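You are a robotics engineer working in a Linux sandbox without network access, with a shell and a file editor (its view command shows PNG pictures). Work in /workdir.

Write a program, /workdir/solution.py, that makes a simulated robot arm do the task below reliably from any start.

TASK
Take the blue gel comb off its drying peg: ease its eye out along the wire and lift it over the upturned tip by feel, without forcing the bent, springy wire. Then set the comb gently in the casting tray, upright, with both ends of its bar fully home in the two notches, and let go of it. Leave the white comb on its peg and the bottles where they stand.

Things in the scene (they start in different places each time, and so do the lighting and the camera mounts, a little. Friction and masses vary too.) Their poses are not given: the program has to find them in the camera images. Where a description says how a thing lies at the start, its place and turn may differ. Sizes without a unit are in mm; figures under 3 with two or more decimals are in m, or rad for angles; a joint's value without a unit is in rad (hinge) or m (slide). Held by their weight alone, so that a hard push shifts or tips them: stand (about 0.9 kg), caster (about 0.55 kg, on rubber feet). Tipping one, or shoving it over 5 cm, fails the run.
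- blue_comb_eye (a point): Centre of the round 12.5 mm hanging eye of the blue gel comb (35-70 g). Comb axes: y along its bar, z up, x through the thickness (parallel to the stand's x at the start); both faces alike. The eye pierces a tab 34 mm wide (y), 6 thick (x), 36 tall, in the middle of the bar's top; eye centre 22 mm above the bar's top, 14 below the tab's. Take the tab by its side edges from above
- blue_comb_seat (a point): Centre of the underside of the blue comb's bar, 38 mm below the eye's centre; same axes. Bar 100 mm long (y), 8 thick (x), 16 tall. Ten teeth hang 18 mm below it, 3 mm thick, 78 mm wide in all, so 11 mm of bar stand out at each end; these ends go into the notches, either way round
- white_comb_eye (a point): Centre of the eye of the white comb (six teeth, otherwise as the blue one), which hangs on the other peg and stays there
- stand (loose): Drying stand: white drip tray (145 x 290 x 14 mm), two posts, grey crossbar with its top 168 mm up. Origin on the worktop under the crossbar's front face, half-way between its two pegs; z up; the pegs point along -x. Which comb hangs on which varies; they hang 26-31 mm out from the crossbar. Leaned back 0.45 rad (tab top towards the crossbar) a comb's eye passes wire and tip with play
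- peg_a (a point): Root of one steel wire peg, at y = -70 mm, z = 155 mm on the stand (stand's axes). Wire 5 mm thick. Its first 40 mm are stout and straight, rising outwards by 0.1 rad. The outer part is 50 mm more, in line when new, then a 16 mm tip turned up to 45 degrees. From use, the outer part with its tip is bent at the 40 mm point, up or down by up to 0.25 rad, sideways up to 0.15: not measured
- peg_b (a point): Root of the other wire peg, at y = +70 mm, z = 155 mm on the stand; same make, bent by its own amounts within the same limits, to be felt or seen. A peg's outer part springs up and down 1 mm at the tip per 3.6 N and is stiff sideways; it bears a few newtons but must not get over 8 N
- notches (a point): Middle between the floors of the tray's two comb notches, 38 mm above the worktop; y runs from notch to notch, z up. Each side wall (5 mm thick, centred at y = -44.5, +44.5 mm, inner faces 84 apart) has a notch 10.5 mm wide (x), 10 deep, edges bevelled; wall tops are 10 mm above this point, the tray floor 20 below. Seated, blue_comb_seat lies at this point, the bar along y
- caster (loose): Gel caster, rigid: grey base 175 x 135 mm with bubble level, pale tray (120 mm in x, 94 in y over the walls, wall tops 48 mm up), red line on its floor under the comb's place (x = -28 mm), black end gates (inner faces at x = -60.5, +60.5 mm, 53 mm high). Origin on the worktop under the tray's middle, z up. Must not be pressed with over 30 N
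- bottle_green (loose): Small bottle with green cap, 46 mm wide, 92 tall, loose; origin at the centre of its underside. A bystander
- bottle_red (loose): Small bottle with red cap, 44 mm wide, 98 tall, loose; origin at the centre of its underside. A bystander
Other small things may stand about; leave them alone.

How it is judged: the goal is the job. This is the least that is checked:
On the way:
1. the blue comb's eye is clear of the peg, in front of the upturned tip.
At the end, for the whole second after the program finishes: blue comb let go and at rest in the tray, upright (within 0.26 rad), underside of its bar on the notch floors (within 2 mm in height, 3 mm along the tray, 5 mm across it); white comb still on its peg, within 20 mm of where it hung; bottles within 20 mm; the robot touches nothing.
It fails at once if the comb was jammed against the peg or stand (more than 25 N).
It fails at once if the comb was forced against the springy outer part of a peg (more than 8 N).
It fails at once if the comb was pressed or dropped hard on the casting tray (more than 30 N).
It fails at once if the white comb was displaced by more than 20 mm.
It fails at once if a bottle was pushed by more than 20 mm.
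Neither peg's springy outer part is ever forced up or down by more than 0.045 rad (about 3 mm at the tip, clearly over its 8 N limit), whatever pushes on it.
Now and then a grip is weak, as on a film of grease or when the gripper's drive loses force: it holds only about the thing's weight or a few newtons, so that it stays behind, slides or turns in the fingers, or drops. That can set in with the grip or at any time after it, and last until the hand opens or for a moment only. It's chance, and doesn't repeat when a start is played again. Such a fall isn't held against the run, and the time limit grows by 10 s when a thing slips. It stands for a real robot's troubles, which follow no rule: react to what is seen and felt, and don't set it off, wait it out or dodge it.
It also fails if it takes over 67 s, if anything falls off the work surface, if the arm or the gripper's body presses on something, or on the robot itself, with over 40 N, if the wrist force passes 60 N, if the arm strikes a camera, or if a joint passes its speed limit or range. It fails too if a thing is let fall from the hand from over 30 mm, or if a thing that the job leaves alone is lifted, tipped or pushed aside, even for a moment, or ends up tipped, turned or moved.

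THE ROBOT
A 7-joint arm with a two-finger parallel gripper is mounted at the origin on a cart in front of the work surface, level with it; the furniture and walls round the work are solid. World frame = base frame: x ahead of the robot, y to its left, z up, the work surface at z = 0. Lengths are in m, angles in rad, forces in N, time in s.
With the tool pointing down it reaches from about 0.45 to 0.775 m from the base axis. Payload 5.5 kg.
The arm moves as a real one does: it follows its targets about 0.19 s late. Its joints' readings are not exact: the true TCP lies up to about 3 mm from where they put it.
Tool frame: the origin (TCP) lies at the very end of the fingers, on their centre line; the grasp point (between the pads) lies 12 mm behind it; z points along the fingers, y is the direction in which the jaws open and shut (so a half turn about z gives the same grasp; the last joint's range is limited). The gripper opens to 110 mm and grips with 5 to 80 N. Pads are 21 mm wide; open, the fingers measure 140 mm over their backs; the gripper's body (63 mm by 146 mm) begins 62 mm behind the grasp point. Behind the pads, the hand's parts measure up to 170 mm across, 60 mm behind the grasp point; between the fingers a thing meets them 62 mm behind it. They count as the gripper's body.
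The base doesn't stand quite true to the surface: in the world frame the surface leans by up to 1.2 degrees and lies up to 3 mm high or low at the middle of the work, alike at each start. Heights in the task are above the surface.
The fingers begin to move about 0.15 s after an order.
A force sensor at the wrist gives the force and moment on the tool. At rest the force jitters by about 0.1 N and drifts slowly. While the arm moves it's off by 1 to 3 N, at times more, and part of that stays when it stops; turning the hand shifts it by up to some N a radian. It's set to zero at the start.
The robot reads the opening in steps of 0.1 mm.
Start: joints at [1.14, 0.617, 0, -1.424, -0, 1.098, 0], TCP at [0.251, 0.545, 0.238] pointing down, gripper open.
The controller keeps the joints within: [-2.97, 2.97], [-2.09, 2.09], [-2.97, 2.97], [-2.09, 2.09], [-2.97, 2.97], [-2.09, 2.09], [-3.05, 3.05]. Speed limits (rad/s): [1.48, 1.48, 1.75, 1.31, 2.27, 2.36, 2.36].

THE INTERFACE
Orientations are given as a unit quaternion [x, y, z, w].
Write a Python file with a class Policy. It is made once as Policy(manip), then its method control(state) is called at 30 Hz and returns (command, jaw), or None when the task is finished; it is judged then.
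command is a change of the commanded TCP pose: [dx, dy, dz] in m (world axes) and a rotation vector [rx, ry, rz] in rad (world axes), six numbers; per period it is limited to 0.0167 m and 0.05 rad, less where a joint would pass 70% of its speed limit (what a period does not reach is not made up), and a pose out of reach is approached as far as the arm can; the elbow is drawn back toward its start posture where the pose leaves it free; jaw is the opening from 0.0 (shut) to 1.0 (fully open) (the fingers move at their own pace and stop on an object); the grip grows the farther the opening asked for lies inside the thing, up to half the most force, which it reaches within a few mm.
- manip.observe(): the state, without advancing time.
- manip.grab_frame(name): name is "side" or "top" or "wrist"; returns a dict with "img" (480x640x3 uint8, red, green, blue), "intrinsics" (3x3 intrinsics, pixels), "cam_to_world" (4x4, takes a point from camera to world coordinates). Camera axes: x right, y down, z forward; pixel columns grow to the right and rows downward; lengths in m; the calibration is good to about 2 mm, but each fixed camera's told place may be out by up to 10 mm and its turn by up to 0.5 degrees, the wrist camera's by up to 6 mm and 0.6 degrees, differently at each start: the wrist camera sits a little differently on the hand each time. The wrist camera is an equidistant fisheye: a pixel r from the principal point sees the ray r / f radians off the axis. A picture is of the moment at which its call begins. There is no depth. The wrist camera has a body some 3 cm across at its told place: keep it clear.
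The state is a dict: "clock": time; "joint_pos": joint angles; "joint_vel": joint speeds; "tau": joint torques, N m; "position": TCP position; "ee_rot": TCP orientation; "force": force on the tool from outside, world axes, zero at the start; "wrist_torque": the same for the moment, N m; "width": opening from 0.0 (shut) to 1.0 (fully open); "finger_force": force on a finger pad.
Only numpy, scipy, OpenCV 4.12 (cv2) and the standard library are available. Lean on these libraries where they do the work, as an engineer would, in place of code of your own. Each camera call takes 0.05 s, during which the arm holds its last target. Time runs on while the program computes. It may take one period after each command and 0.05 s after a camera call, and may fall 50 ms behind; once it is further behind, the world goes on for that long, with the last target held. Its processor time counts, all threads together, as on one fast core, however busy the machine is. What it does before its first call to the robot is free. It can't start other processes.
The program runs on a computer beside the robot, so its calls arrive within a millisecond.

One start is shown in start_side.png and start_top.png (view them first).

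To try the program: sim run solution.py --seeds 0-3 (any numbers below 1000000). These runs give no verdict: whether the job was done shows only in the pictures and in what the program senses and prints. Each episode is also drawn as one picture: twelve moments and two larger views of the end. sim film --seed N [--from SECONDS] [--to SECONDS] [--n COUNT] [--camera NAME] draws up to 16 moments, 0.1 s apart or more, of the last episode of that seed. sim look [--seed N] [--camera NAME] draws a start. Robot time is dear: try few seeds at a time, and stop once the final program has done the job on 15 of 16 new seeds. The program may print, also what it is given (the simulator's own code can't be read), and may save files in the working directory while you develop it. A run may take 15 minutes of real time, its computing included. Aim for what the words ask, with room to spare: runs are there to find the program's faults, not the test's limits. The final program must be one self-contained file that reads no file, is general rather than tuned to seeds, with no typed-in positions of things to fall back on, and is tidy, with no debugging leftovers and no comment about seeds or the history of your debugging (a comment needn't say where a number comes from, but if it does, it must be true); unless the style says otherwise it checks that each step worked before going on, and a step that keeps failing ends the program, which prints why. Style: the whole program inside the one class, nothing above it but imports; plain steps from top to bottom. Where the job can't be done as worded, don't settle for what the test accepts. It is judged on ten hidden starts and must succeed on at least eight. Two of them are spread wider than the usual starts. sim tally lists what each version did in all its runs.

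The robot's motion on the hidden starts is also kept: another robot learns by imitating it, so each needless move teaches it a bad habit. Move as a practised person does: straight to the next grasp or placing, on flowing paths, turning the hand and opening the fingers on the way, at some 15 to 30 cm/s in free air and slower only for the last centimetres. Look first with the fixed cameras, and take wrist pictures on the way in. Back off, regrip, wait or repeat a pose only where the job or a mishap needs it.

View /workdir/start_side.png

View /workdir/start_top.png

```bash
cd /workdir; ls -la; sim --help; sim run --help; sim look --help; sim film --help; nproc; python3 -c "import numpy, scipy, cv2, sys; print(sys.version, numpy.__version__, scipy.__version__, cv2.__version__)"; python3 -c "import matplotlib"
```

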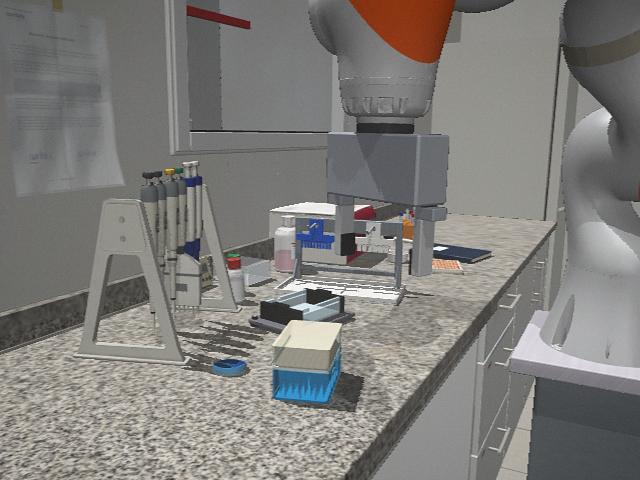

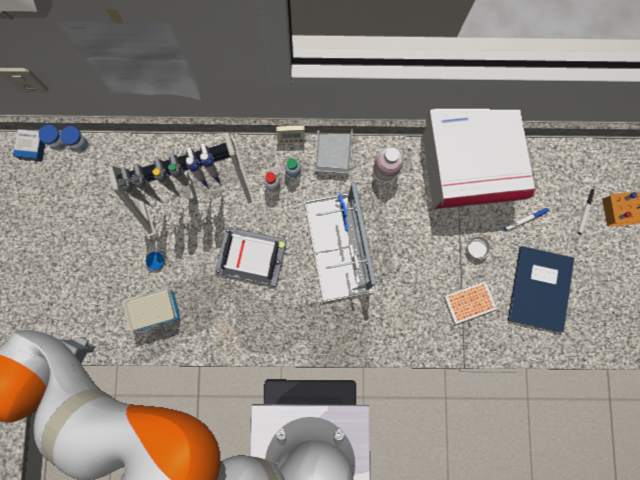

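```text
total 1000
drwxr-xr-x  3 agent agent   4096 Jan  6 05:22 .
drwxr-xr-x 23 root  root    4096 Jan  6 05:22 ..
drwxr-xr-x  2 agent agent   4096 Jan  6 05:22 pics
-rw-r--r--  1 agent agent 541755 Jan  1  1970 start_side.png
-rw-r--r--  1 agent agent 464358 Jan  1  1970 start_top.png
usage: sim [-h] {run,look,film,tally} ...

positional arguments:
  {run,look,film,tally}

options:
  -h, --help            show this help message and exit
usage: sim run [-h] [--seeds SEEDS] [--film] program

positional arguments:
  program

options:
  -h, --help     show this help message and exit
  --seeds SEEDS
  --film
usage: sim look [-h] [--seed SEED] [--camera CAMERA]

options:
  -h, --help       show this help message and exit
  --seed SEED
  --camera CAMERA
usage: sim film [-h] [--seed SEED] [--from START] [--to STOP] [--n N]
                [--camera CAMERA]

options:
  -h, --help       show this help message and exit
  --seed SEED
  --from START
  --to STOP
  --n N
  --camera CAMERA
4
3.13.15 (main, Aug  5 2026, 12:25:43) [GCC 15.3.0] 2.3.5 1.16.1 4.12.0
Traceback (most recent call last):
  File "<string>", line 1, in <module>
    import matplotlib
ModuleNotFoundError: No module named 'matplotlib'
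```

```bash
cd /workdir; for s in 0 1 2 3 4 5 6 7; do sim look --seed $s --camera top; done; sim look --seed 0 --camera wrist; sim look --seed 0;  ls pics
```

```text
picture: /workdir/pics/look_1.png
picture: /workdir/pics/look_2.png
picture: /workdir/pics/look_3.png
picture: /workdir/pics/look_4.png
picture: /workdir/pics/look_5.png
picture: /workdir/pics/look_6.png
picture: /workdir/pics/look_7.png
picture: /workdir/pics/look_8.png
picture: /workdir/pics/look_9.png
picture: /workdir/pics/look_10.png
look_1.png
look_10.png
look_2.png
look_3.png
look_4.png
look_5.png
look_6.png
look_7.png
look_8.png
look_9.png
```

```bash
cd /workdir; python3 -c "
import cv2,numpy as np
ims=[cv2.imread(f'pics/look_{i}.png') for i in range(1,11)]
print([i.shape for i in ims])
cv2.imwrite('m.png',np.vstack([np.hstack([i[100:380,120:520] for i in ims[k:k+4]]) for k in (0,4)]))
"
```

View /workdir/m.png

View /workdir/pics/look_9.png

```text
[(480, 640, 3), (480, 640, 3), (480, 640, 3), (480, 640, 3), (480, 640, 3), (480, 640, 3), (480, 640, 3), (480, 640, 3), (480, 640, 3), (480, 640, 3)]
```

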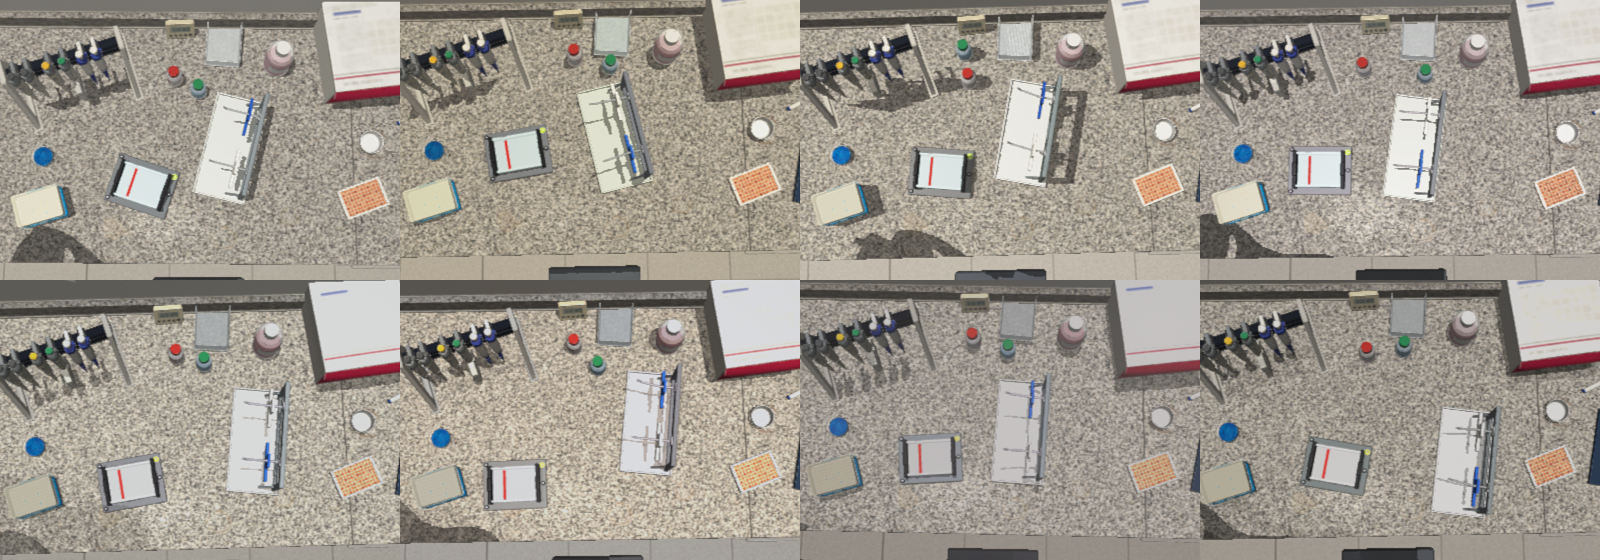

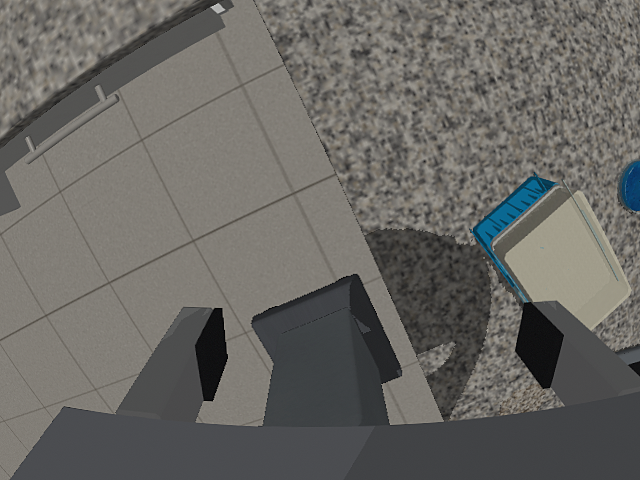

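```bash
cd /workdir; mkdir -p d; cat > probe.py <<'E'
import numpy as np, pickle, time, os
class Policy:
    def __init__(s,m):
        s.m=m
    def control(s,st):
        fr={n:s.m.grab_frame(n) for n in ("top","side","wrist")}
        k=len([f for f in os.listdir('/workdir/d') if f.startswith('p')])
        pickle.dump((st,fr),open(f'/workdir/d/p{int(time.time()*1000)}.pkl','wb'))
        np.set_printoptions(precision=4,suppress=True)
        print(st)
        for n,f in fr.items(): print(n,f['intrinsics'],f['cam_to_world'],f.keys())
        return None
E
sim run probe.py --seeds 0; ls d
```

```text
seed 0: ran (1.45 s)
  peaks (forces smoothed over 0.04 s; joint_speed as a share of its limit): {'wrist_N': 0.04, 'joint_speed': 0.0}
  printed:
    {'clock': 0.0, 'joint_pos': array([ 1.14  ,  0.6173,  0.    , -1.4244, -0.    ,  1.0983,  0.    ]), 'joint_vel': array([-0.0027, -0.0009, -0.0018, -0.0001,  0.0009,  0.003 ,  0.0004]), 'tau': array([ -0.148 , -60.4162,  -0.5358,  24.5913,  -0.6337,   0.0289,
             0.0079]), 'position': array([0.2506, 0.5452, 0.2375]), 'ee_rot': array([-0.5396,  0.8419,  0.0004,  0.0007]), 'force': array([0., 0., 0.]), 'wrist_torque': array([-0.002 , -0.0013, -0.0031]), 'finger_force': 0.0, 'width': 0.9995294117647059}
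    top [[594.3025   0.     314.0251]
     [  0.     594.3025 234.3487]
     [  0.       0.       1.    ]] [[-0.0002 -0.985   0.1728  0.3212]
     [-1.      0.0014  0.0063  0.0103]
     [-0.0065 -0.1728 -0.9849  1.6373]
     [ 0.      0.      0.      1.    ]] dict_keys(['img', 'intrinsics', 'cam_to_world'])
    side [[589.9887   0.     325.8744]
     [  0.     589.9887 248.4771]
     [  0.       0.       1.    ]] [[-0.8931 -0.0793  0.4428 -0.0228]
     [-0.4495  0.197  -0.8713  1.1576]
     [-0.0181 -0.9772 -0.2115  0.3865]
     [ 0.      0.      0.      1.    ]] dict_keys(['img', 'intrinsics', 'cam_to_world'])
    wrist [[434.6887   0.     324.2884]
     [  0.     434.6887 238.3004]
     [  0.       0.       1.    ]] [[ 0.9089 -0.4    -0.1175  0.2658]
     [-0.4169 -0.8725 -0.2546  0.617 ]
     [-0.0007  0.2804 -0.9599  0.3762]
     [ 0.      0.      0.      1.    ]] dict_keys(['img', 'intrinsics', 'cam_to_world'])
1 run
p1799213013906.pkl
```

```bash
cd /workdir; python3 -c "
import cv2,numpy as np
ims=[cv2.imread(f'pics/look_{i}.png') for i in (1,2,7,8)]
z=[cv2.resize(i[160:360,200:440],None,fx=3.5,fy=3.5,interpolation=cv2.INTER_CUBIC) for i in ims]
cv2.imwrite('m.png',np.vstack([np.hstack(z[:2]),np.hstack(z[2:])]))
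i=cv2.imread('pics/look_10.png');cv2.imwrite('m2.png',cv2.resize(i[170:350,220:460],None,fx=5,fy=5,interpolation=cv2.INTER_CUBIC))
"
```

View /workdir/m.png

View /workdir/m2.png

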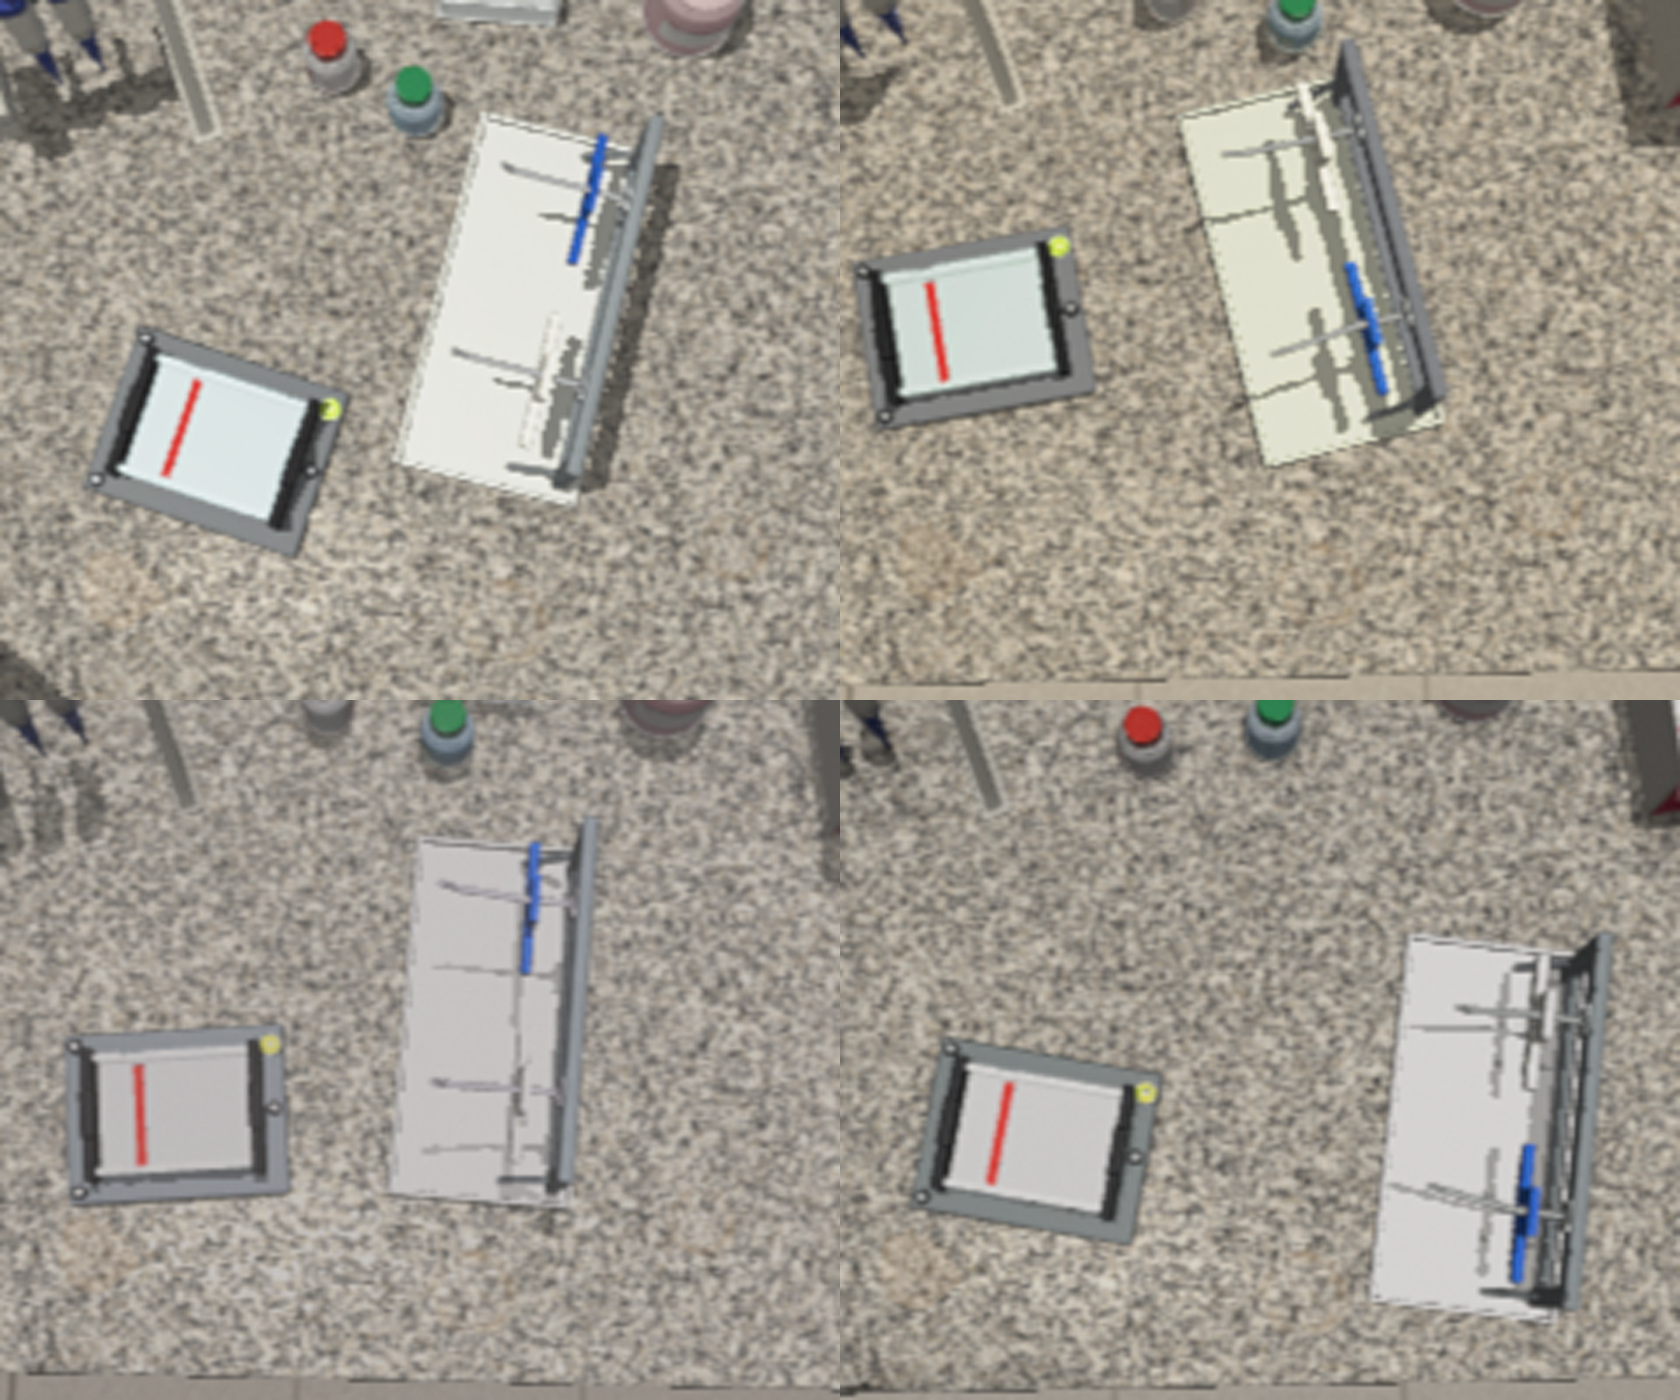

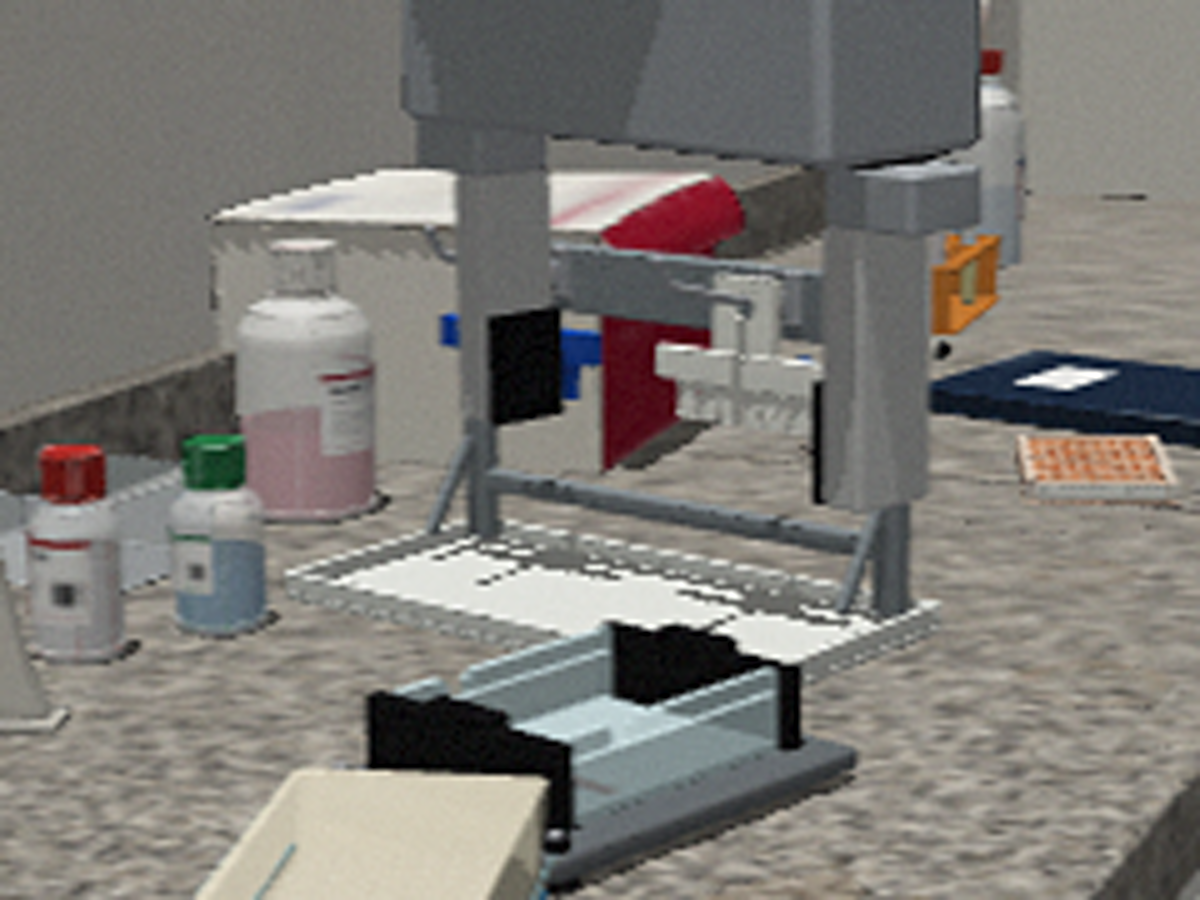

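```bash
cd /workdir; cat > probe.py <<'E'
import numpy as np, pickle, time, os, cv2
from scipy.spatial.transform import Rotation as Ro
class Policy:
    def __init__(s,m):
        s.m=m; s.g=s.run(); s.log=[]; s.fr=[]
    def control(s,st):
        s.st=st
        r=next(s.g,None)
        if r is None:
            pickle.dump((s.top,s.log,s.fr),open(f'/workdir/d/q{int(time.time()*1000)}.pkl','wb'))
        else: s.log.append((st,s.p.copy(),s.R.copy()))
        return r
    def bars(s,f,mask,z,L):
        n,lab,stats,_=cv2.connectedComponentsWithStats(mask.astype(np.uint8))
        best=[]
        for i in range(1,n):
            if stats[i,4]<25: continue
            v,u=np.nonzero(lab==i)
            d=np.c_[u,v,np.ones(len(u))]@np.linalg.inv(f['intrinsics']).T@f['cam_to_world'][:3,:3].T
            o=f['cam_to_world'][:3,3]; P=o+d*((z-o[2])/d[:,2:])
            c=P.mean(0); w,V=np.linalg.eigh(np.cov(P[:,:2].T)); l=np.sqrt(12*w)
            if .4<np.hypot(*c[:2])<.85: best.append((abs(l[1]-L)+abs(l[0]-.008),c,V[:,1],l))
        best.sort(key=lambda b:b[0]); print([(round(b[0],3),b[1].round(3),b[3].round(3)) for b in best[:3]])
        _,c,a,_=best[0]
        if a[0]<0:a=-a
        return c,np.array([[a[1],a[0],0],[-a[0],a[1],0],[0,0,1]])
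    def move(s,p,R,T,jaw,every=0):
        p0=s.p.copy();R0=s.R.copy();rv=Ro.from_matrix(R@R0.T).as_rotvec();n=int(T*30)
        for i in range(1,n+1):
            t=i/n;t=t*t*(3-2*t)
            pn=p0+(p-p0)*t;Rn=Ro.from_rotvec(rv*t).as_matrix()@R0
            c=np.r_[pn-s.p,Ro.from_matrix(Rn@s.R.T).as_rotvec()];s.p=pn;s.R=Rn
            if every and i%every==0: s.snap()
            yield c,jaw
    def snap(s):
        st=s.m.observe(); s.fr.append((st,s.m.grab_frame('wrist')))
    def run(s):
        s.p=s.st['position'].copy();s.R=Ro.from_quat(s.st['ee_rot']).as_matrix()
        f=s.top=s.m.grab_frame('top'); im=f['img'].astype(int);r,g,b=im.transpose(2,0,1)
        s.snap()
        c,Rs=s.bars(f,(b-r>50)&(b-g>30),.14,.095)
        n,Rc=s.bars(f,(r-g>60)&(r-b>60),.018,.078)
        down=np.diag([1.,-1,-1]); c[2]=.154
        Rg=Rs@Ro.from_rotvec([0,.45,0]).as_matrix()@down
        Rv=Rs@down
        j=.55
        n[2]=.22
        yield from s.move(c+Rs@[-.12,0,.09],Rv,2.5,j,8)
        yield from s.move(s.p,s.R,.5,j); s.snap()
        yield from s.move(c+Rs@[0,0,.07],Rv,1,j,10)
        yield from s.move(s.p,s.R,.5,j); s.snap()
        yield from s.move(c-Rg[:,2]*.07,Rg,1,j,10)
        yield from s.move(s.p,s.R,.5,j); s.snap()
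        yield from s.move(c-Rg[:,2]*.04,Rg,.6,j)
        yield from s.move(s.p,s.R,.5,j); s.snap()
        yield from s.move(c+Rs@[-.1,0,.07],Rg,1.5,.31)
        yield from s.move(s.p,s.R,.5,.31); s.snap()
        yield from s.move(n,Rc@down,1.5,.31)
        yield from s.move(s.p,s.R,.5,.31); s.snap()
        n[2]=.11
        yield from s.move(n,Rc@down,1,.31)
        yield from s.move(s.p,s.R,.5,.31); s.snap()
E
rm d/*; sim run probe.py --seeds 0-1; ls d
```

```text
seed 0: ran (15.1 s)
  peaks (forces smoothed over 0.04 s; joint_speed as a share of its limit): {'wrist_N': 2.75, 'joint_speed': 0.49}
  printed:
    [(np.float64(0.005), array([ 0.633, -0.119,  0.14 ]), array([0.009, 0.099])), (np.float64(0.026), array([0.412, 0.348, 0.14 ]), array([0.005, 0.072])), (np.float64(0.073), array([0.792, 0.282, 0.14 ]), array([0.009, 0.023]))]
    [(np.float64(0.002), array([0.473, 0.192, 0.018]), array([0.007, 0.08 ])), (np.float64(0.062), array([ 0.412, -0.453,  0.018]), array([0.021, 0.029])), (np.float64(0.064), array([ 0.409, -0.422,  0.018]), array([0.018, 0.025]))]
seed 1: ran (15.1 s)
  peaks (forces smoothed over 0.04 s; joint_speed as a share of its limit): {'wrist_N': 2.27, 'joint_speed': 0.52}
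  printed:
    [(np.float64(0.004), array([ 0.497, -0.081,  0.14 ]), array([0.011, 0.096])), (np.float64(0.068), array([0.772, 0.323, 0.14 ]), array([0.009, 0.028])), (np.float64(0.086), array([0.513, 0.416, 0.14 ]), array([0.04 , 0.041]))]
    [(np.float64(0.002), array([0.514, 0.249, 0.018]), array([0.007, 0.079])), (np.float64(0.042), array([ 0.442, -0.436,  0.018]), array([0.027, 0.055])), (np.float64(0.048), array([ 0.42 , -0.398,  0.018]), array([0.03 , 0.052]))]
seed 0 drawn, picture: /workdir/pics/film_3_0.png
seed 1 drawn, picture: /workdir/pics/film_3_1.png
2 run
q1799213117395.pkl
q1799213117457.pkl
```

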